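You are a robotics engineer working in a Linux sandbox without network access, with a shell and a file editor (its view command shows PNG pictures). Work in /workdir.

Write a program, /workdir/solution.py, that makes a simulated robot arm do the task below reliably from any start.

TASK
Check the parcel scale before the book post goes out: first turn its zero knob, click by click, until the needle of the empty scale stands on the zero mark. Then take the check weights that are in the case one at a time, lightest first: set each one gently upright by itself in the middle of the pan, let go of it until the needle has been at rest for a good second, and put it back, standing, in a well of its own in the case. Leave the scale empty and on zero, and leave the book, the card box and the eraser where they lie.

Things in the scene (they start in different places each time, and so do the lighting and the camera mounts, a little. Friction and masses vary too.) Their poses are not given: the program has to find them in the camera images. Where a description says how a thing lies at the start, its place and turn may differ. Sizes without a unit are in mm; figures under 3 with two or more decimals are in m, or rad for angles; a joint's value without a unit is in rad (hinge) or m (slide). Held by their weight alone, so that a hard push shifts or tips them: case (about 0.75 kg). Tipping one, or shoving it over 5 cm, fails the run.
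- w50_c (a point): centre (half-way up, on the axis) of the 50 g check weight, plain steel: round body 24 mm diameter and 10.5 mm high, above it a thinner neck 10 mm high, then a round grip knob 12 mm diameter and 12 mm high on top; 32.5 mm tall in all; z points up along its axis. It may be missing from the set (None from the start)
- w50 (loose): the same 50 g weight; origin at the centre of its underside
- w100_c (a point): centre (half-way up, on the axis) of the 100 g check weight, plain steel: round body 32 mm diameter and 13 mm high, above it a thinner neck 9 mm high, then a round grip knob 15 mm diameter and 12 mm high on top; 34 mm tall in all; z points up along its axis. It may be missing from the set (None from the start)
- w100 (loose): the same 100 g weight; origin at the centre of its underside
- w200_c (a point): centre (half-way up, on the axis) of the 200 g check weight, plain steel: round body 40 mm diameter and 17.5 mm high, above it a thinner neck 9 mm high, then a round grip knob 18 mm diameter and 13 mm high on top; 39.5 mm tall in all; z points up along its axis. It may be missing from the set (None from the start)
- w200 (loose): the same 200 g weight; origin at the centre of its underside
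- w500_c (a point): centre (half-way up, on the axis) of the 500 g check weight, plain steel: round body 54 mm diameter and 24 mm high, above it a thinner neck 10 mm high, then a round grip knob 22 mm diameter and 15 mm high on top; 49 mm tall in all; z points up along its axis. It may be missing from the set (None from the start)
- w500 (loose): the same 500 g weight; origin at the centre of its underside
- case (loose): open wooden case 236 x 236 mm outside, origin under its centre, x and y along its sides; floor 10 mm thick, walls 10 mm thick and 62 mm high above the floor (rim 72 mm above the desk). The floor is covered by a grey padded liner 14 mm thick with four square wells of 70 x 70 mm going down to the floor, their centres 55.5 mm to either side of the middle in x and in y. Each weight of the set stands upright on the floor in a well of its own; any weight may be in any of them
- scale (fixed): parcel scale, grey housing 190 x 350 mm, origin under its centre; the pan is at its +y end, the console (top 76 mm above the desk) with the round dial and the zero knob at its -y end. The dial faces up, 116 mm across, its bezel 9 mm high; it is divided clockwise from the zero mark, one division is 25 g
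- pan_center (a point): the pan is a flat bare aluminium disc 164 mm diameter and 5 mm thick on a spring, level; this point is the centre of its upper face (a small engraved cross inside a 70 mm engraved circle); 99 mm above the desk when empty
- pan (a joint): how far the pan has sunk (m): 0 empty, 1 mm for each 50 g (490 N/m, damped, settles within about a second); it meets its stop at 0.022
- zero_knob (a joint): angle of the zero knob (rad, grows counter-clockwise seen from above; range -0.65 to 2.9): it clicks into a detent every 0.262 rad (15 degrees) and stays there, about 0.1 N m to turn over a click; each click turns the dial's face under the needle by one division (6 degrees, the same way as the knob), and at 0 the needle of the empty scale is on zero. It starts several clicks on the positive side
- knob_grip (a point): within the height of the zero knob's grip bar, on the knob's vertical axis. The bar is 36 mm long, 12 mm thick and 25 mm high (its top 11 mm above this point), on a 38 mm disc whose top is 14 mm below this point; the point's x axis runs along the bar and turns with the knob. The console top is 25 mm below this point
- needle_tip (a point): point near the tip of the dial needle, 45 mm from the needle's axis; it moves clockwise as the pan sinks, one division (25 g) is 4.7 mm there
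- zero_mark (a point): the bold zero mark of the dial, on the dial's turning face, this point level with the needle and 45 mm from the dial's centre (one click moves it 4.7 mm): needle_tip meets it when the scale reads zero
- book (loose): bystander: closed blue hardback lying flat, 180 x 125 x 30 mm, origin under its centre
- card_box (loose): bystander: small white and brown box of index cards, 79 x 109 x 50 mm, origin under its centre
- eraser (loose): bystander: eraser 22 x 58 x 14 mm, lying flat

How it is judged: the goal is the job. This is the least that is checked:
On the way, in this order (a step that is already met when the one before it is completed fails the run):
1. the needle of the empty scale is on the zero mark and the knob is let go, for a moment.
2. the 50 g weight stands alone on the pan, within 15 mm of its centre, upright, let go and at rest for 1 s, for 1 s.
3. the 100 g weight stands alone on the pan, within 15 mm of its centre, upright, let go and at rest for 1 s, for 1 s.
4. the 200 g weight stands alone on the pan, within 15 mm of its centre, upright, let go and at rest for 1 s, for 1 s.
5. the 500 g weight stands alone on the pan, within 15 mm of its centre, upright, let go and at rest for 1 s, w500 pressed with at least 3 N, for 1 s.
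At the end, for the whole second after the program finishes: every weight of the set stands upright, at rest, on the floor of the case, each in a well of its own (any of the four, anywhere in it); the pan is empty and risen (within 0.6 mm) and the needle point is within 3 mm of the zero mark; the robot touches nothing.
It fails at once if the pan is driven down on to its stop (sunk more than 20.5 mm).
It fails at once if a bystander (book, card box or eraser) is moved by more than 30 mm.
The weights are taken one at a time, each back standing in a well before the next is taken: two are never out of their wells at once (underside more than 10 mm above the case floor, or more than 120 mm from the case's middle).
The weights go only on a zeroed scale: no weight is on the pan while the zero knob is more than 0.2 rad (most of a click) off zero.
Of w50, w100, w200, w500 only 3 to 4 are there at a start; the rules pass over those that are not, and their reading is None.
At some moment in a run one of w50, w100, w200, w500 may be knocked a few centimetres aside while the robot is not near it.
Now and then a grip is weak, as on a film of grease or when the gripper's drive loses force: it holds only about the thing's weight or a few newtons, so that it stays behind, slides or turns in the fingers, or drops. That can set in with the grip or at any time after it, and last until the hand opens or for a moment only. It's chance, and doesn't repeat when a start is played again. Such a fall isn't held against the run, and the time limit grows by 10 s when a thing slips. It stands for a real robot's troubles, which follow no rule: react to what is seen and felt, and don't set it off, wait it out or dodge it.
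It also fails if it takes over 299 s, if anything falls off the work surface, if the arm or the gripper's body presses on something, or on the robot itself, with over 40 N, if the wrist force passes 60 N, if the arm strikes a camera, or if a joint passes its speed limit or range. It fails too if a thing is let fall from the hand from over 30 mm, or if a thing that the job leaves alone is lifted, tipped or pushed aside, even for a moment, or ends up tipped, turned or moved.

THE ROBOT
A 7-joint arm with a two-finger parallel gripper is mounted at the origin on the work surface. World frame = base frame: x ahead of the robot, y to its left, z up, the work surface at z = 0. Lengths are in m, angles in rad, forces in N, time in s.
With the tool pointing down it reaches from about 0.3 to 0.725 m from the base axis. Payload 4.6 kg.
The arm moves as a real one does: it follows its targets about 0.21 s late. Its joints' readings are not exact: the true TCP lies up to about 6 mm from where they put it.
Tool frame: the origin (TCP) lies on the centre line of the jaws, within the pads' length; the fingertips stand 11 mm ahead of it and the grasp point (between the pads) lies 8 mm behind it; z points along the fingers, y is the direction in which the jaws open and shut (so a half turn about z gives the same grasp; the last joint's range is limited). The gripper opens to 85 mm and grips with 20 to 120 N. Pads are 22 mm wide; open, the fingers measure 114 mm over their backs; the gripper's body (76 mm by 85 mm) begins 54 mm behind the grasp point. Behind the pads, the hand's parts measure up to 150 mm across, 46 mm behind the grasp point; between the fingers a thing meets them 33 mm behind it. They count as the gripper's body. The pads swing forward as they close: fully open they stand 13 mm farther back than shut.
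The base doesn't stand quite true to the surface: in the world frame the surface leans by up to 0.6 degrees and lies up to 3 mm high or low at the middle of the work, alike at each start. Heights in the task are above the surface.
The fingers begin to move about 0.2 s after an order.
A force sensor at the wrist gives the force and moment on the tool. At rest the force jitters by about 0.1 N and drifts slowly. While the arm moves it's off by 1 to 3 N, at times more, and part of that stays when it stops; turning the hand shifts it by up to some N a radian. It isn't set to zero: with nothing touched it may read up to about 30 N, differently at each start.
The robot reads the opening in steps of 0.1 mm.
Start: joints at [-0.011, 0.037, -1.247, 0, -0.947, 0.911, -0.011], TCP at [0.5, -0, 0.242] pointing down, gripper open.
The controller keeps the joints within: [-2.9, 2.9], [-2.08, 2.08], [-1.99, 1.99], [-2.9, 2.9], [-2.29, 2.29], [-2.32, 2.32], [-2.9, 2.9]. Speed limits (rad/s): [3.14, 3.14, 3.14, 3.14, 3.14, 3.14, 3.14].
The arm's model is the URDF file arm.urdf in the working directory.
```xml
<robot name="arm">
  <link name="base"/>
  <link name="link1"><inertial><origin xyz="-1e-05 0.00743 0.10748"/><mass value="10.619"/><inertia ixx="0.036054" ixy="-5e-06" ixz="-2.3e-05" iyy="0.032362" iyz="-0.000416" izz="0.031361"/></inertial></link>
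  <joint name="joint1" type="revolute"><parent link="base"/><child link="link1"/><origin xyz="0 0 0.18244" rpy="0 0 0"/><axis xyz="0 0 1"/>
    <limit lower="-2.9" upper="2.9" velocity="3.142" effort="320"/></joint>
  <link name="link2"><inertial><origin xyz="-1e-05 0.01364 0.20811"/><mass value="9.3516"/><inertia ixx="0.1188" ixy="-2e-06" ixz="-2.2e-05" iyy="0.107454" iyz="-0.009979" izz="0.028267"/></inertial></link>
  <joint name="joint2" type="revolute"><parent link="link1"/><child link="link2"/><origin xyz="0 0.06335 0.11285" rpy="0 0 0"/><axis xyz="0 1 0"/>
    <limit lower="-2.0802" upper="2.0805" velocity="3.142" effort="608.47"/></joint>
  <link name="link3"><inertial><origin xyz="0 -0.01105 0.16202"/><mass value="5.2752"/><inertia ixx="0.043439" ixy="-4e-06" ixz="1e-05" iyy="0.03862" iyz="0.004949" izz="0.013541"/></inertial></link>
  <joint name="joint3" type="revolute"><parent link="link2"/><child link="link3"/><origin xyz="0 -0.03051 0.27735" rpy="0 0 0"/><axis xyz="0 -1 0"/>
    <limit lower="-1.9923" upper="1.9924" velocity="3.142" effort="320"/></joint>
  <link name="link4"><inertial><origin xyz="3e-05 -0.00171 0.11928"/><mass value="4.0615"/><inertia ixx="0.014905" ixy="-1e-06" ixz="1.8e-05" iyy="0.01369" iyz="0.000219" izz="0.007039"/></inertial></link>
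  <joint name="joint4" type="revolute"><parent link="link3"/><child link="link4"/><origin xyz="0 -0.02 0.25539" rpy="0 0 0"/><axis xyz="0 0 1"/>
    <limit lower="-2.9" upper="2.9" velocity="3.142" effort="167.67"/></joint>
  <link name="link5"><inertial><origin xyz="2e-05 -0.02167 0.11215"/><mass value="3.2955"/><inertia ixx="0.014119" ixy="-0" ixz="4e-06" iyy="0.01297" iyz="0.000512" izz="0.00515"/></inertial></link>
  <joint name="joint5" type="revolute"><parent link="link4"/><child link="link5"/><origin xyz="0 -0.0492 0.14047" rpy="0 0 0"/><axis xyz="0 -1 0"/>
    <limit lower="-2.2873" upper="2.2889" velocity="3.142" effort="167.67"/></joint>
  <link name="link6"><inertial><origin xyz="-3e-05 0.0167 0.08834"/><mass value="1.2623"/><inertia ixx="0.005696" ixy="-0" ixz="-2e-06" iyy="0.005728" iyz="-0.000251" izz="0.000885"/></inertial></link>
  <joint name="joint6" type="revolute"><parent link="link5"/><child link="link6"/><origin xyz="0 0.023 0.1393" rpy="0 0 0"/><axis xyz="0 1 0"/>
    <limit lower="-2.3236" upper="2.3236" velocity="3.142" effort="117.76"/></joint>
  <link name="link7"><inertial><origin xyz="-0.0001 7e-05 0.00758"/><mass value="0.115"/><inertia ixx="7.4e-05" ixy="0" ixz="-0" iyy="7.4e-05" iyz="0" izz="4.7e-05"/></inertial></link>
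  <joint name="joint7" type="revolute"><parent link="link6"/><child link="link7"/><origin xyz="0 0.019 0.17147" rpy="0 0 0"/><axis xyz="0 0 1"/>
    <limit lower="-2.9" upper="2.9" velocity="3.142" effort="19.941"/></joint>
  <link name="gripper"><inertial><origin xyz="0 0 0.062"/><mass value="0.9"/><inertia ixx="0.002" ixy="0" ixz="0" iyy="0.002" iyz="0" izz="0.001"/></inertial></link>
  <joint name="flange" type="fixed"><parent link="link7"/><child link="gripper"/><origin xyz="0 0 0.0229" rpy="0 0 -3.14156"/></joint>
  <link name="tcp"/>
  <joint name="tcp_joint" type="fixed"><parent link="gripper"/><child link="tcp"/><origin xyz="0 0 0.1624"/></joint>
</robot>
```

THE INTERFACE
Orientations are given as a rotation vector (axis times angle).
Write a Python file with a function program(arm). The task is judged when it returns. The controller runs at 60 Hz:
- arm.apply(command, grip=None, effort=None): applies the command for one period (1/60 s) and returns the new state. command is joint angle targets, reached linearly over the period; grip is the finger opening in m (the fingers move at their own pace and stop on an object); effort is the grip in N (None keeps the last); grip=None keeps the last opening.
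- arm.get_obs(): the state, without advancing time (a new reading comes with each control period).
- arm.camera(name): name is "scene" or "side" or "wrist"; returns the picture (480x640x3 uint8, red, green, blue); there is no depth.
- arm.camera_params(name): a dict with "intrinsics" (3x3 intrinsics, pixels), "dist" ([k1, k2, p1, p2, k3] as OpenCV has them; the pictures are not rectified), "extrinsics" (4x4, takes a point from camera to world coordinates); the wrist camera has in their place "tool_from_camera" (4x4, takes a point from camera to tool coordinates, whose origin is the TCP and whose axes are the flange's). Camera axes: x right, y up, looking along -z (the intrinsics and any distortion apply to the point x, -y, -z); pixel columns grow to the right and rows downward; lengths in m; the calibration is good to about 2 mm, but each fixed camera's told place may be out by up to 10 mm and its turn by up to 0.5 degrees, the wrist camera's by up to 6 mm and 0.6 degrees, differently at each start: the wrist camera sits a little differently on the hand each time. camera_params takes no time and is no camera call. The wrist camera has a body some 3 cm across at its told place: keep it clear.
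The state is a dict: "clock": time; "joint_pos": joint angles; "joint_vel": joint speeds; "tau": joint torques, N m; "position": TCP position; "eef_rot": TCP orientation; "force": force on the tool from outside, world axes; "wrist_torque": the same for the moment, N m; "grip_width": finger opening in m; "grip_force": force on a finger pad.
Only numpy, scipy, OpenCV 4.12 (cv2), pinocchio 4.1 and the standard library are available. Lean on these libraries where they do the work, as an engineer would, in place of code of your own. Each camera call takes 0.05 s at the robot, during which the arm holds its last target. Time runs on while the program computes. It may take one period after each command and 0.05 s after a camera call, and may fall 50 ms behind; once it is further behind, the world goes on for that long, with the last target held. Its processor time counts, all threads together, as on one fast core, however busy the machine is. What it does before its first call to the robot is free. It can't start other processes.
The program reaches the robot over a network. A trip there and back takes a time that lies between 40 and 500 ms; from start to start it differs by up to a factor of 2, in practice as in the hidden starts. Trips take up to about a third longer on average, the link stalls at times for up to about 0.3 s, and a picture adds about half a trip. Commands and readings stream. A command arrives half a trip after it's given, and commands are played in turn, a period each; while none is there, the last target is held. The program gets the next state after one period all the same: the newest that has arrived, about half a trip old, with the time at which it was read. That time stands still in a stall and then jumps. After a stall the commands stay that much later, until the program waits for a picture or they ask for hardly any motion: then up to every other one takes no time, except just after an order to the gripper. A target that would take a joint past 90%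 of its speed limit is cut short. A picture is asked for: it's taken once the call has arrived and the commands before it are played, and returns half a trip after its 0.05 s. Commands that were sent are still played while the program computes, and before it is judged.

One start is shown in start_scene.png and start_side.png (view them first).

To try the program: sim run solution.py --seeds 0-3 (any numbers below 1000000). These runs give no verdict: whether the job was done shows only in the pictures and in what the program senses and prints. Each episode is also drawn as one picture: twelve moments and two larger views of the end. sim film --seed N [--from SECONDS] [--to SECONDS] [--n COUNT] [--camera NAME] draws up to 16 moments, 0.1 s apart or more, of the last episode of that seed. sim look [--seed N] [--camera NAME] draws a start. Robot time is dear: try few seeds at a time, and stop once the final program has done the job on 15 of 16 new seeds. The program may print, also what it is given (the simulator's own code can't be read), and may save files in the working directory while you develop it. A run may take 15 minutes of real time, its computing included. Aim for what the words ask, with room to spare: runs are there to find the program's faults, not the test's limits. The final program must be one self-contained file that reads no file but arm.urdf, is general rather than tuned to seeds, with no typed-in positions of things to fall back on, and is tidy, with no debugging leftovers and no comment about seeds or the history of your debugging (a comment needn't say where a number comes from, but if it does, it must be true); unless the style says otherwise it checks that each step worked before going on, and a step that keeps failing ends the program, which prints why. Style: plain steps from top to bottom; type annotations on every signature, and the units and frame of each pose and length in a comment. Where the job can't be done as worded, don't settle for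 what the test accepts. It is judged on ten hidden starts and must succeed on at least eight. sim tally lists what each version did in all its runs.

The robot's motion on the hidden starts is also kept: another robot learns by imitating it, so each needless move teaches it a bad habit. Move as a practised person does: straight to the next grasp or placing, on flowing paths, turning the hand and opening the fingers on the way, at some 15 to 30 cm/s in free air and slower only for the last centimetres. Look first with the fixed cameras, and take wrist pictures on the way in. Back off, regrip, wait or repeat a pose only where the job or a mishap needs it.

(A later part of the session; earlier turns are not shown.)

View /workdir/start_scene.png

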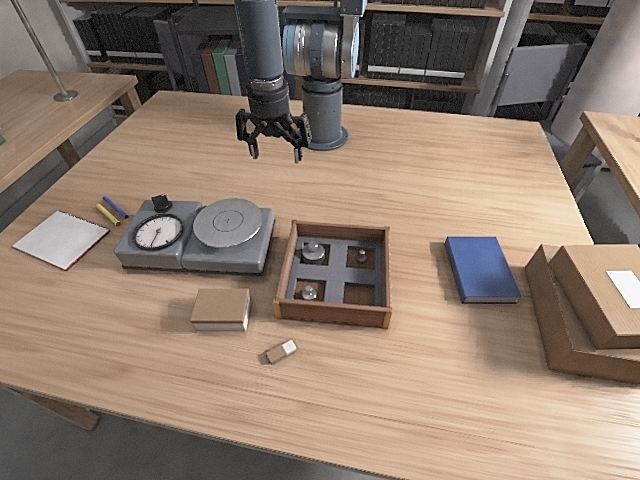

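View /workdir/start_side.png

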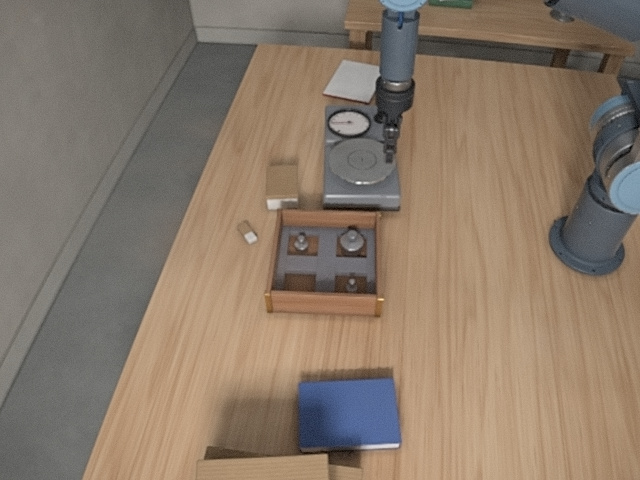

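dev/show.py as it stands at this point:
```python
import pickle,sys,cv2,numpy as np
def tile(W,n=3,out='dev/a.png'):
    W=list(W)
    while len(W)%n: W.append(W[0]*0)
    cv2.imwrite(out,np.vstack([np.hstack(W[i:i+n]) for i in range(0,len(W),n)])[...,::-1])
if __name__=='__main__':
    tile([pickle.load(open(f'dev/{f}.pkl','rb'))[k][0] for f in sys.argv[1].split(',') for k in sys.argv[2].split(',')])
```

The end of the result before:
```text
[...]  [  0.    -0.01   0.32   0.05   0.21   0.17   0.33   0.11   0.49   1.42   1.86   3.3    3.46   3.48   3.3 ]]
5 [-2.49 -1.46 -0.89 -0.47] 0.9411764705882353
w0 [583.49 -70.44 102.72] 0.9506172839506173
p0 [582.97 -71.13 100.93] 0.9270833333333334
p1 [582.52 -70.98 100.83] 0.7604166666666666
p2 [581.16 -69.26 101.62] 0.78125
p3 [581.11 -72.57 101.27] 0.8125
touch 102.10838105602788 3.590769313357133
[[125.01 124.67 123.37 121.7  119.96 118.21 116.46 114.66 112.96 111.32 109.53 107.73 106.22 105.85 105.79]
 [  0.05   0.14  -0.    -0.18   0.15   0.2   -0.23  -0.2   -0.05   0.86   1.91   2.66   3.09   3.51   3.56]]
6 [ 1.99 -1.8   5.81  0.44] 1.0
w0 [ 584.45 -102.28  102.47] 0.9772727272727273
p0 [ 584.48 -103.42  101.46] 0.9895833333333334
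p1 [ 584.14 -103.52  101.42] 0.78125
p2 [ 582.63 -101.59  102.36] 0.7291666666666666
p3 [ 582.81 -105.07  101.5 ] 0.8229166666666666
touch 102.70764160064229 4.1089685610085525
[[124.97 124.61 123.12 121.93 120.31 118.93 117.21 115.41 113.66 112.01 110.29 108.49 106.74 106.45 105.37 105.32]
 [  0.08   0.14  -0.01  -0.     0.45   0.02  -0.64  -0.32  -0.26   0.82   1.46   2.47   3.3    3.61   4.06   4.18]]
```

```bash
cd /workdir; cat > dev/vision.py <<'E'
"""Zero a parcel scale, then weigh each check weight and put it back in its case.

Lengths are in m, angles in rad, forces in N and times in s. Places are in the world (robot
base) frame unless a comment says otherwise. A hand pose is [x, y, z, yaw, lean]: the TCP, the
heading of the tool's x axis, and how far the fingers lean from straight down towards that heading.
"""
from __future__ import annotations

from dataclasses import dataclass
from typing import Any, Callable

import cv2
import numpy as np
import pinocchio as pin
from scipy.optimize import least_squares
from scipy.spatial.transform import Rotation

Array = np.ndarray
Outline = tuple[Array, Array]  # points on an object's edges (N x 3, m) and their tangents


@dataclass(frozen=True)
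class Weight:
    """The shape of a check weight; heights are in m above its underside."""
    grams: int
    body_radius: float  # m
    body_top: float
    knob_radius: float  # m
    knob_bottom: float
    knob_top: float


WEIGHTS = (Weight(50, 0.012, 0.0105, 0.006, 0.0205, 0.0325),
           Weight(100, 0.016, 0.013, 0.0075, 0.022, 0.034),
           Weight(200, 0.020, 0.0175, 0.009, 0.0265, 0.0395),
           Weight(500, 0.027, 0.024, 0.011, 0.034, 0.049))

# The scale: heights in m above the desk, radii in m.
CONSOLE_Z, FACE_Z, NEEDLE_Z, BEZEL_Z, PAN_Z = 0.076, 0.078, 0.082, 0.085, 0.099
FACE_RADIUS, BEZEL_RADIUS, PAN_RING_RADIUS = 0.052, 0.058, 0.035
DISC_RADIUS, DISC_Z, BAR_Z = 0.019, 0.087, 0.112
BAR_HALF = (0.018, 0.006)  # m, half the length and half the thickness of the zero knob's bar
CLICK, DIVISION = np.radians(15), np.radians(6)  # one click, at the knob and on the dial
SINK_PER_GRAM = 0.001 / 50  # m

# The case: lengths in m in its own frame, heights in m above its floor.
FLOOR_Z = 0.010  # the floor above the desk
LINER_TOP, RIM_TOP = 0.014, 0.062
WELL_HALF, CASE_INNER = 0.035, 0.108
WELLS = 0.0555 * np.array([(1, 1), (1, -1), (-1, -1), (-1, 1)])

# The square of desk that the fixed cameras search, which covers the arm's reach ahead (m).
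REACH_CENTRE, REACH_HALF = np.array([0.5, 0.0]), 0.5


class Failure(Exception):
    """A step has failed for good; the message says why."""


# ---------------------------------------------------------------- geometry and pictures

def wrap(angle: Any, period: float = 2 * np.pi) -> Any:
    return (angle + period / 2) % period - period / 2


def heading(angle: Any) -> Array:
    return np.stack([np.cos(angle), np.sin(angle)], -1)


def turned(xy: Array, angle: float) -> Array:
    return xy @ np.array([heading(angle), heading(angle + np.pi / 2)])


def at_height(xy: Array, z: Any) -> Array:
    return np.concatenate([xy, np.broadcast_to(z, xy.shape[:-1])[..., None]], -1)


def grid(half: float, step: float) -> Array:
    """A square grid of xy offsets (m) about zero; rows run along x."""
    ticks = step * np.arange(-round(half / step), round(half / step) + 1)
    return np.stack(np.meshgrid(ticks, ticks, indexing="ij"), -1)


def sample(image: Array, pixels: Array) -> Array:
    return cv2.remap(image, pixels.astype(np.float32), None, cv2.INTER_LINEAR,
                     borderMode=cv2.BORDER_REPLICATE)


def in_picture(pixels: Array) -> Array:
    return (np.abs(pixels - (319.5, 239.5)) < (316, 236)).all(-1)


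class View:
    """A picture with its camera's model; `pose` takes camera points to the world."""

    def __init__(self, image: Array, params: dict[str, Array], pose: Array) -> None:
        self.params, self.pose, self.eye = params, pose, pose[:3, 3]
        self.rgb = cv2.GaussianBlur(image.astype(np.float32), (0, 0), 0.7)
        self.light = cv2.cvtColor(self.rgb, cv2.COLOR_RGB2GRAY)
        red, _, blue = cv2.split(self.rgb)
        self.warmth = 255 * (red - blue) / (red + blue + 20)  # high on wood, nil on grey things

    def project(self, points: Array) -> Array:
        local = (points - self.eye) @ self.pose[:3, :3]
        x, y = -local[..., 0] / local[..., 2], local[..., 1] / local[..., 2]
        k, r2, matrix = self.params["dist"], x * x + y * y, self.params["intrinsics"]
        gain = 1 + r2 * (k[0] + r2 * (k[1] + r2 * k[4]))
        return np.stack([matrix[0, 0] * gain * x + matrix[0, 2],
                         matrix[1, 1] * gain * y + matrix[1, 2]], -1)

    def flat(self, channel: Array, xy: Array, z: float) -> Array:
        """The picture's values at points xy of the level plane at height z."""
        return sample(channel, self.project(at_height(xy, z)))

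    def normals(self, outline: Outline) -> tuple[Array, Array]:
        """An outline's pixels, and unit vectors to the left of its tangents in the picture."""
        pixels = self.project(outline[0])
        along = self.project(outline[0] + 1e-4 * outline[1]) - pixels
        return pixels, along[:, ::-1] * (1, -1) / np.linalg.norm(along, axis=1, keepdims=True)


def match(image: Array, template: Array) -> Array:
    """Correlation with the template centred on each pixel."""
    score = cv2.matchTemplate(image.astype(np.float32), template.astype(np.float32),
                              cv2.TM_CCOEFF_NORMED)
    return np.pad(score, len(template) // 2)


def peak(score: Array, places: Array, least: float, what: str) -> Array:
    if score.max() < least:
        raise Failure(f"cannot see {what}")
    return places.reshape(score.size, -1)[score.argmax()]


def contrast(channel: Array, pixels: Array, step: Array) -> Array:
    """The rise of a single channel across the pixels, or the size of a colour's change."""
    rise = sample(channel, pixels + step) - sample(channel, pixels - step)
    return rise if channel.ndim == 2 else np.sqrt(np.einsum("...i,...i", rise, rise))


def edge_scores(view: View, channel: Array, outline: Outline, shifts: Array) -> Array:
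    """How well the outline lies on edges of the picture (0 to 1) after each shift (N x 3, m)."""
    normals = 1.5 * view.normals(outline)[1]
    pixels = view.project(outline[0] + shifts[:, None])
    across = contrast(channel, pixels, normals)
    along = np.abs(contrast(channel, pixels, normals[:, ::-1] * (1, -1)))
    return (np.clip((across - along) / 20, 0, 1) * in_picture(pixels)).mean(1)


def fit(view: View, channel: Array, model: Callable[[Array], Outline],
        guess: Any, reaches: tuple[int, ...] = (5, 3, 2)) -> tuple[Array, float]:
    """Fit the model's parameters to edges within `reaches` pixels, at which the channel rises
    to the left of the tangents. Returns them with the share of the outline that lies on edges."""
    values = np.array(guess, float)
    for reach in reaches:
        pixels, normals = view.normals(model(values))
        offsets = np.arange(-reach, reach + 0.1, 0.25)
        rise = contrast(channel, pixels[:, None] + offsets[:, None] * normals[:, None],
                        normals[:, None])
        found = offsets[rise.argmax(1)]
        good = in_picture(pixels) & (np.abs(found) < reach) & (rise.max(1) > 5)
        edges = pixels + found[:, None] * normals

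        def misses(change: Array) -> Array:
            moved = view.project(model(values + 1e-3 * change)[0])
            return np.r_[((moved - edges) * normals).sum(1)[good], 0.01 * change]

        result = least_squares(misses, np.zeros_like(values), loss="cauchy",
                               f_scale=reach / 4, max_nfev=12, ftol=1e-3)
        values = values + 1e-3 * result.x
    hits = np.abs(result.fun[:good.sum()]) < 1.2
    return values, hits.sum() / max(in_picture(pixels).sum(), 1)


def join(*outlines: Outline) -> Outline:
    return np.concatenate([o[0] for o in outlines]), np.concatenate([o[1] for o in outlines])


def circle(centre: Array, radius: float, count: int = 40, sense: int = 1) -> Outline:
    """A level circle, run counter-clockwise (sense 1) or clockwise (-1) as seen from above."""
    angles = np.arange(count) * 2 * np.pi / count
    return (centre + at_height(radius * heading(angles), 0),
            at_height(sense * heading(angles + np.pi / 2), 0))


def rectangle(centre: Array, half: tuple[float, float], yaw: float, count: int) -> Outline:
    """A level rectangle, run clockwise as seen from above, with `count` points a side."""
    steps = np.linspace(0.8, -0.8, count)
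    sides = [turned(np.c_[np.ones(count), steps], k * np.pi / 2) for k in range(4)]
    tangents = heading(yaw + np.repeat(np.arange(4) - 1, count) * np.pi / 2)
    return centre + at_height(turned(np.concatenate(sides) * half, yaw), 0), at_height(tangents, 0)


def silhouette(view: View, top: Outline, depth: float) -> Outline:
    """The visible border of a solid that lies to the right of the outline and reaches `depth`
    (m) below it: the foot of the sides that face the camera, and the top of the others."""
    points, tangents = top
    facing = np.cross(tangents, view.eye - points)[:, 2] > 0
    return points - np.outer(facing, (0, 0, depth)), tangents


# ---------------------------------------------------------------- finding things

def calibrate_wrist(view: View, opening: float) -> Array:
    """Correct the wrist camera's mount from the open pads; `view` is posed in the tool frame."""
    edges = []
    for side in (1, -1):
        y, z = side * opening / 2, -0.0027  # m, tool frame: the pad's face and its tip
        for start, end in (((-0.0056, y, z), (0.0044, y, z)),
                           ((-0.0106, y, z - 0.013), (-0.0106, y, z - 0.004)),
                           ((0.0094, y + side * 0.0015, z), (0.0094, y + side * 0.006, z))):
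            edges.append((np.linspace(start, end, 12),
                          np.tile(side * 100 * np.subtract(end, start), (12, 1))))
    points, tangents = join(*edges)
    shifts = np.concatenate([at_height(grid(0.008, 0.0005).reshape(-1, 2), z)
                             for z in np.arange(-0.007, 0.008, 0.002)])
    best = shifts[edge_scores(view, view.light, (points, tangents), -shifts).argmax()]

    def roll(values: Array) -> Array:
        return Rotation.from_rotvec((0, 0, 10 * values[3])).as_matrix()

    values, share = fit(view, view.light, lambda v: ((points - v[:3]) @ roll(v), tangents), (*best, 0))
    if share < 0.6:
        raise Failure("cannot see the finger pads to calibrate the wrist camera")
    return pin.SE3(roll(values), values[:3]).homogeneous @ view.pose


def find_dial(view: View, near: Array, half: float) -> Array:
    """The centre of the dial's bezel (xyz), within `half` of the xy place `near`."""
    radius = np.linalg.norm(grid(0.06, 0.002), axis=-1)
    template = np.select([radius < FACE_RADIUS, radius < BEZEL_RADIUS], [1, -1.5])
    places = near + grid(half + 0.06, 0.002)
    xy = peak(match(view.flat(view.light, places, NEEDLE_Z), template), places, 0.5, "the dial")
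    xy, _ = fit(view, view.light, lambda v: silhouette(
        view, circle(np.r_[v, BEZEL_Z], FACE_RADIUS, 60), BEZEL_Z - FACE_Z), xy, (4, 2))
    return np.r_[xy, BEZEL_Z]


def needle_heading(view: View, dial: Array) -> float:
    """Where the needle points: the red line that leaves the dial's centre."""
    redness = view.rgb[..., 0] - view.rgb[..., 1:].mean(-1)
    shade = 2 * redness - view.light
    angles, radii = np.radians(np.arange(0, 360, 0.5)), np.linspace(0.012, 0.036, 16)
    rays = view.flat(shade, dial[:2] + heading(angles)[:, None] * radii[:, None], NEEDLE_Z).mean(1)
    rays = cv2.GaussianBlur(np.tile(rays, 3), (1, 0), 0, sigmaY=3).reshape(3, -1)[1]
    return float(angles[rays.argmax()])


def zero_heading(view: View, dial: Array) -> float:
    """Where the zero mark lies: the bold mark, with the dial's divisions clockwise from it."""
    angles = np.radians(np.arange(0, 360, 0.5))
    radii = np.linspace(0.036, 0.048, 9)
    places = dial[:2] + heading(angles)[:, None] * radii[:, None]
    dark = -view.flat(view.rgb[..., 0].copy(), places, FACE_Z)
    return angles, dark


def find_knob_roughly(view: View, dial: Array) -> Array:
    """The zero knob (xy): the dark spot on the console beside the dial."""
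    places = dial[:2] + grid(0.16, 0.002)
    spot = np.linalg.norm(grid(0.03, 0.002), axis=-1) > DISC_RADIUS
    score = match(view.flat(view.light, places, (CONSOLE_Z + BAR_Z) / 2), spot)
    beside = np.abs(np.linalg.norm(places - dial[:2], axis=-1) - 0.09) < 0.02
    return peak(score * beside, places, 0.3, "the zero knob")


def find_knob(view: View, near: Array, yaw: float, rise: float) -> tuple[Array, float]:
    """The zero knob's axis (xy) and the heading of its bar, near the place and heading given.
    `rise` is the height (m) of the desk under the scale."""
    def model(values: Array) -> Outline:
        disc = silhouette(view, circle(np.r_[values[:2], DISC_Z + rise], DISC_RADIUS, 48, -1),
                          DISC_Z - CONSOLE_Z)
        return join(disc, rectangle(np.r_[values[:2], BAR_Z + rise], BAR_HALF, 50 * values[2], 10))

    shifts = at_height(grid(0.02, 0.001).reshape(-1, 2), 0)
    turns = (yaw + np.radians(np.arange(-21, 22, 7))) / 50
    scores = np.array([edge_scores(view, view.light, model(np.r_[near, t]), shifts) for t in turns])
    turn, shift = np.unravel_index(scores.argmax(), scores.shape)
    values, share = fit(view, view.light, model, (*(near + shifts[shift, :2]), turns[turn]))
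    if share < 0.35:
        raise Failure("cannot see the zero knob from the wrist")
    DBG.append((view,model(values)[0],share))
    return values[:2], 50 * values[2]


def find_pan_roughly(view: View, near: Array, half: float) -> Array:
    """The pan's centre (xy) from its engraved circle, within `half` of the xy place `near`."""
    radius = np.linalg.norm(grid(0.045, 0.0015), axis=-1)
    template = -np.exp(-((radius - PAN_RING_RADIUS) / 0.0015) ** 2)
    places = near + grid(half + 0.045, 0.0015)
    return peak(match(view.flat(view.light, places, PAN_Z), template), places, 0.25, "the pan")


def find_pan(view: View, near: Array) -> Array:
    """The centre of the empty pan's upper face (xyz), from a wrist picture."""
    centre, share = fit(view, view.light, lambda v: join(
        circle(v, PAN_RING_RADIUS + 0.0005, 60, -1), circle(v, PAN_RING_RADIUS - 0.0005, 60)),
        (*find_pan_roughly(view, near, 0.03), PAN_Z), (6, 4, 3))
    if share < 0.5:
        raise Failure("cannot see the pan from the wrist")
    return centre


@dataclass
class Case:
    """The middle of the case's floor (xyz) and the heading of its x axis."""
    centre: Array
    yaw: float

    def well(self, index: int) -> Array:
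        return self.centre + np.r_[turned(WELLS[index], self.yaw), 0]

    def local(self, points: Array) -> Array:
        """World points in the case's frame, with heights above its floor."""
        offsets = points - self.centre
        return at_height(turned(offsets[..., :2], -self.yaw), offsets[..., 2])


def find_case_roughly(views: list[View]) -> Case:
    """The case, from the pattern of its grey liner within wooden walls."""
    places = REACH_CENTRE + grid(REACH_HALF, 0.004)
    wood = sum(np.clip(v.flat(v.warmth, places, FLOOR_Z + LINER_TOP), 0, 50) for v in views)
    yaws, scores = np.radians(np.arange(-45, 45, 3)), []
    for yaw in yaws:
        local = np.abs(turned(grid(0.14, 0.004), -yaw))
        well = np.abs(local - WELLS[0]).max(-1)
        scores.append(match(wood, np.select(
            [local.max(-1) > CASE_INNER, well > WELL_HALF, well > WELL_HALF / 2], [1, 0, 1], 0.4)))
    best = int(np.argmax([score.max() for score in scores]))
    return Case(np.r_[peak(scores[best], places, 0.4, "the case"), FLOOR_Z], yaws[best])


def find_case(view: View, near: Case) -> Case:
    """The case, from the borders of its wells in a wrist picture."""
    def model(values: Array) -> Outline:
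        case = Case(values[:3], 10 * values[3])
        rims = join(*(rectangle(case.well(i) + (0, 0, LINER_TOP), (WELL_HALF, WELL_HALF), case.yaw, 8)
                      for i in range(4)))
        return silhouette(view, (rims[0], -rims[1]), LINER_TOP)

    guess = np.r_[near.centre, near.yaw / 10]
    shifts = at_height(grid(0.024, 0.0015).reshape(-1, 2), 0)
    guess[:3] += shifts[edge_scores(view, view.warmth, model(guess), shifts).argmax()]
    values, share = fit(view, view.warmth, model, guess, (10, 5, 3))
    DBG.append((view,model(values)[0],share))
    if share < 0.3:
        raise Failure("cannot see the case's wells from the wrist")
    return Case(values[:3], 10 * values[3])


def weight_outline(weight: Weight, base: Array) -> Outline:
    """The rims of a standing weight's body and grip knob; `base` is its underside's centre."""
    return join(circle(base + (0, 0, weight.body_top), weight.body_radius, 36),
                circle(base + (0, 0, weight.knob_top), weight.knob_radius, 18))


def find_weight(view: View, weight: Weight, near: Array, half: float) -> tuple[Array, float]:
    """The underside's centre (xyz) of a weight that stands level with `near` and within `half`
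    of it, and how well the picture agrees (0 to 1)."""
    colour = cv2.merge([view.light, view.warmth])
    shifts = at_height(grid(half, 0.001).reshape(-1, 2), 0)
    guess = near + shifts[edge_scores(view, colour, weight_outline(weight, near), shifts).argmax()]
    xy, _ = fit(view, colour, lambda v: weight_outline(weight, np.r_[v, near[2]]), guess[:2], (3,))
    base = np.r_[xy, near[2]]
    return base, float(edge_scores(view, colour, weight_outline(weight, base), np.zeros((1, 3)))[0])
DBG=[]
E
cat > dev/u.py <<'E'
import pickle,time,cv2,numpy as np
from scipy.spatial.transform import Rotation
from show import tile
np.set_printoptions(precision=2,suppress=True,linewidth=190)
def load(n): return pickle.load(open(f'dev/{n}.pkl','rb'))
def tcp(o):
    T=np.eye(4);T[:3,:3]=Rotation.from_rotvec(o['eef_rot']).as_matrix();T[:3,3]=o['position'];return T
def draw(v,L,sc=2,box=None,gam=0.7):
    im=cv2.resize(((v.rgb/255.)**gam*255).astype('u1'),None,fx=sc,fy=sc,interpolation=cv2.INTER_CUBIC)
    for P in L:
        for u in v.project(P): cv2.circle(im,tuple(int(z) for z in np.round((u+.5)*sc-.5)),1,(0,255,0),-1)
    if box is not None:
        c=np.clip(v.project(L[0]).mean(0),0,(639,479));c=(c*sc).astype(int);h=int(box*sc); im=np.pad(im,((h,h),(h,h),(0,0)))[c[1]:c[1]+2*h,c[0]:c[0]+2*h]
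    return im
E
cat > dev/t6.py <<'E'
from vision import *
from u import *
W=[];W2=[]
for s in range(16):
    d=load(f's{s}'); im,p=d['scene']; v=View(im,p,p['extrinsics']); im,p=d['side']; v2=View(im,p,p['extrinsics'])
    t=time.time()
    dial=find_dial(v,REACH_CENTRE,REACH_HALF); k=find_knob_roughly(v,dial); pan=find_pan_roughly(v,dial[:2],0.2); c=find_case_roughly([v,v2]); n=needle_heading(v,dial)
    im,p=d['wrist']; T=calibrate_wrist(View(im,p,p['tool_from_camera']),d['obs']['grip_width'])
    print(s,dial*1e3,turned(k-dial[:2],-n)*1e3,turned(pan-dial[:2],-n)*1e3,np.degrees([n+np.arctan2(*(pan-dial[:2]))]),c.centre*1e3,(T-p['tool_from_camera'])[:3,3]*1e3,round(time.time()-t,2))
    W.append(v.flat(v.rgb,dial[:2]+grid(0.06,0.0004),FACE_Z).astype('u1'))
for s in range(4):
    d=load(f'a{s}'); im,p,o=d['w0']; T=calibrate_wrist(View(im,p,p['tool_from_camera']),o['grip_width'])
    V={k:View(x[0],x[1],x[1]['extrinsics'] if 'extrinsics' in x[1] else tcp(x[2])@T) for k,x in d.items() if k!='log'}
    dial=find_dial(V['scene'],REACH_CENTRE,REACH_HALF); v=V['k1']; d2=find_dial(v,dial[:2],0.03)
    W.append(v.flat(v.rgb,d2[:2]+grid(0.06,0.0004),FACE_Z).astype('u1'))
    print(np.degrees([needle_heading(V['scene'],dial),needle_heading(v,d2)]))
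    c=find_case_roughly([V['scene'],V['side']])
    for k in ('c','w1','w2','w3','w4'):
        t=time.time();c=find_case(V[k],c); print(k,c.centre*1e3,np.degrees([c.yaw]),DBG[-1][2],round(time.time()-t,2))
        if k=='c':
            L=[DBG[-1][1]]
            for i in range(4):
                R=[find_weight(V[k],w,c.well(i),0.04-w.body_radius) for w in WEIGHTS]; j=np.argmax([r[1] for r in R]); print('  ',np.array([r[1] for r in R]),R[j][0]*1e3,(c.local(R[j][0])[:2]-WELLS[i])*1e3); L.append(weight_outline(WEIGHTS[j],R[j][0])[0])
            W2.append(draw(V[k],L,1.5)); print(time.time()-t)
        else:
            R=[find_weight(V[k],w,c.well(int(k[1])-1),0.04-w.body_radius) for w in WEIGHTS]; j=np.argmax([r[1] for r in R]); print('  ',np.array([r[1] for r in R]),R[j][0]*1e3)
tile(W,5); tile(W2,2,'dev/b.png')
E
python3 dev/t6.py
```

View /workdir/dev/a.png

View /workdir/dev/b.png

```text
0 [ 577.96 -284.11   85.  ] [-79.84  -9.5 ] [-29.69 168.57] [350.01] [520. 244.  10.] [ 3.49 -1.17  2.61] 0.24
1 [ 642.22 -269.69   85.  ] [-71.23 -11.21] [-28.54 167.  ] [-9.7] [448. 252.  10.] [2.67 4.26 1.77] 0.18
2 [ 572.95 -262.37   85.  ] [-77.51  -9.61] [-27.7  165.71] [350.51] [596. 208.  10.] [ 4.6  -1.3   0.19] 0.15
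3 [ 584.43 -271.7    85.  ] [-74.63 -12.76] [-27.2  167.85] [-9.21] [500. 284.  10.] [-0.17  0.01  3.32] 0.15
4 [ 597.18 -274.14   85.  ] [-82.24  -4.93] [-25.5  170.61] [351.5] [544. 296.  10.] [-0.99  0.55 -3.84] 0.15
5 [ 603.25 -248.53   85.  ] [-80.23  -7.9 ] [-22.51 171.65] [-7.47] [512. 288.  10.] [-4.13 -1.78 -1.59] 0.15
6 [ 603.18 -272.9    85.  ] [-75.48 -11.97] [-28.34 168.25] [350.44] [456. 176.  10.] [ 0.42 -1.49  5.08] 0.15
7 [ 564.71 -273.73   85.  ] [-77.45 -10.11] [-28.25 167.8 ] [350.44] [552. 236.  10.] [0.33 2.2  2.35] 0.15
8 [ 633.55 -236.61   85.  ] [-95.68 -30.16] [-26.01 168.64] [-8.77] [452. 216.  10.] [1.65 1.53 2.08] 0.15
9 [ 628.33 -262.99   85.  ] [-74.14 -13.06] [-29.39 166.83] [-9.99] [448. 360.  10.] [ 0.21 -2.44  2.53] 0.15
10 [ 611.55 -271.15   85.  ] [-77.67  -8.25] [-28.   167.18] [350.49] [524. 204.  10.] [ 3.66  4.28 -2.05] 0.15
11 [ 564.3 -262.1   85. ] [-77.57  -8.15] [-28.32 168.97] [350.49] [600. 248.  10.] [ 4.79 -1.98 -1.01] 0.15
12 [ 616.01 -267.24   85.  ] [-79.78  -7.17] [-28.05 167.22] [350.48] [584. 200.  10.] [-1.66  0.54  4.7 ] 0.17
13 [ 606.49 -244.44   85.  ] [-75.46  -9.28] [-26.7  167.71] [350.96] [440. 252.  10.] [ 0.39 -3.2   3.54] 0.15
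14 [ 625.45 -264.81   85.  ] [-76.73 -12.  ] [-28.81 166.74] [-9.8] [632. 240.  10.] [ 2.88 -1.16  1.8 ] 0.13
15 [ 593.51 -243.84   85.  ] [-77.54 -10.35] [-29.06 165.58] [350.05] [436. 244.  10.] [-0.56  5.63  4.45] 0.15
[347.5 351.5]
c [529.3  241.67  11.67] [7.48] 0.7734375 0.05
   [0.56 0.99 0.5  0.45] [582.35 305.82  11.67] [5.45 1.19]
   [0.92 0.49 0.48 0.39] [596.02 192.87  11.67] [ 4.3  -1.58]
   [0.52 0.51 0.92 0.5 ] [482.68 185.36  11.67] [1.94 5.74]
   [0.72 0.49 0.43 0.98] [472.74 284.11  11.67] [ 4.94 -6.06]
0.29823923110961914
w1 [528.2  241.06  10.33] [7.4] 0.6746031746031746 0.06
   [0.53 0.95 0.44 0.4 ] [580.91 305.23  10.33]
w2 [529.22 240.05  11.36] [7.52] 0.6890756302521008 0.05
   [0.82 0.38 0.39 0.45] [595.06 191.27  11.36]
w3 [529.38 239.72  11.88] [7.42] 0.8085106382978723 0.05
   [0.48 0.48 0.82 0.4 ] [482.75 183.06  11.88]
w4 [528.31 240.33  10.41] [7.32] 0.7159090909090909 0.06
   [0.49 0.38 0.38 0.83] [471.56 283.46  10.41]
[10.5 13. ]
c [453.14 256.02  11.58] [-4.88] 0.796875 0.05
   [0.75 0.38 0.44 1.  ] [515.13 308.61  11.58] [1.8  2.17]
   [0.58 1.   0.46 0.38] [504.1  198.69  11.58] [0.16 2.71]
   [0.81 0.52 0.42 0.43] [394.81 210.14  11.58] [1.29 4.82]
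   [0.49 0.52 0.9  0.49] [405.33 314.49  11.58] [ 2.89 -1.31]
0.2947103977203369
w1 [452.18 255.3   10.23] [-4.87] 0.6016949152542372 0.05
   [0.68 0.46 0.4  0.88] [514.46 308.83  10.23]
w2 [452.51 254.6   10.6 ] [-4.8] 0.6216216216216216 0.05
   [0.45 0.96 0.38 0.35] [503.61 196.78  10.6 ]
w3 [452.27 255.07  10.91] [-4.89] 0.6923076923076923 0.05
   [0.83 0.3  0.34 0.37] [393.13 210.08  10.91]
w4 [452.06 255.86   9.73] [-4.96] 0.7604166666666666 0.05
   [0.44 0.41 0.76 0.43] [403.9  313.37   9.73]
[350.  354.5]
c [591.67 198.81  11.65] [-15.51] 0.7578125 0.05
   [0.51 0.43 0.97 0.48] [658.12 238.25  11.65] [-2.01  0.28]
   [0.51 0.88 0.45 0.42] [636.24 131.26  11.65] [5.51 2.33]
   [0.65 0.5  0.53 0.89] [521.37 162.79  11.65] [-2.6  2. ]
   [0.83 0.38 0.37 0.38] [552.87 268.97  11.65] [-0.65  1.73]
0.29360389709472656
w1 [591.03 198.81  11.48] [-15.47] 0.6915887850467289 0.05
   [0.43 0.45 0.85 0.37] [657.   238.69  11.48]
w2 [591.01 198.29  11.92] [-15.38] 0.6759259259259259 0.05
   [0.48 0.83 0.39 0.44] [635.54 130.6   11.92]
w3 [591.24 198.7   11.93] [-15.22] 0.72 0.06
   [0.44 0.45 0.42 0.76] [520.49 162.71  11.93]
w4 [591.01 199.26  11.76] [-15.39] 0.6847826086956522 0.05
   [0.87 0.43 0.4  0.4 ] [551.58 269.99  11.76]
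[2.5 6. ]
c [502.39 287.93  11.15] [-11.95] 0.7734375 0.05
   [0.75 0.44 0.44 0.95] [563.52 337.13  11.15] [-5.88  5.3 ]
   [0.51 0.9  0.43 0.44] [543.69 224.26  11.15] [-1.92  1.77]
   [0.82 0.49 0.51 0.4 ] [432.78 250.73  11.15] [-4.9   4.69]
   [0.49 0.52 0.98 0.49] [459.22 354.3   11.15] [-0.48  0.5 ]
0.28330421447753906
w1 [501.58 287.25  10.03] [-11.96] 0.6228070175438597 0.05
   [0.57 0.39 0.37 0.86] [563.29 336.41  10.03]
w2 [502.06 286.36  10.73] [-11.91] 0.6363636363636364 0.05
   [0.42 0.85 0.42 0.37] [543.96 222.26  10.73]
w3 [501.87 286.42  11.49] [-11.87] 0.8421052631578947 0.05
   [0.78 0.37 0.44 0.35] [431.49 249.15  11.49]
w4 [501.03 287.37   9.94] [-11.91] 0.71875 0.05
   [0.44 0.44 0.89 0.37] [458.51 354.04   9.94]
```

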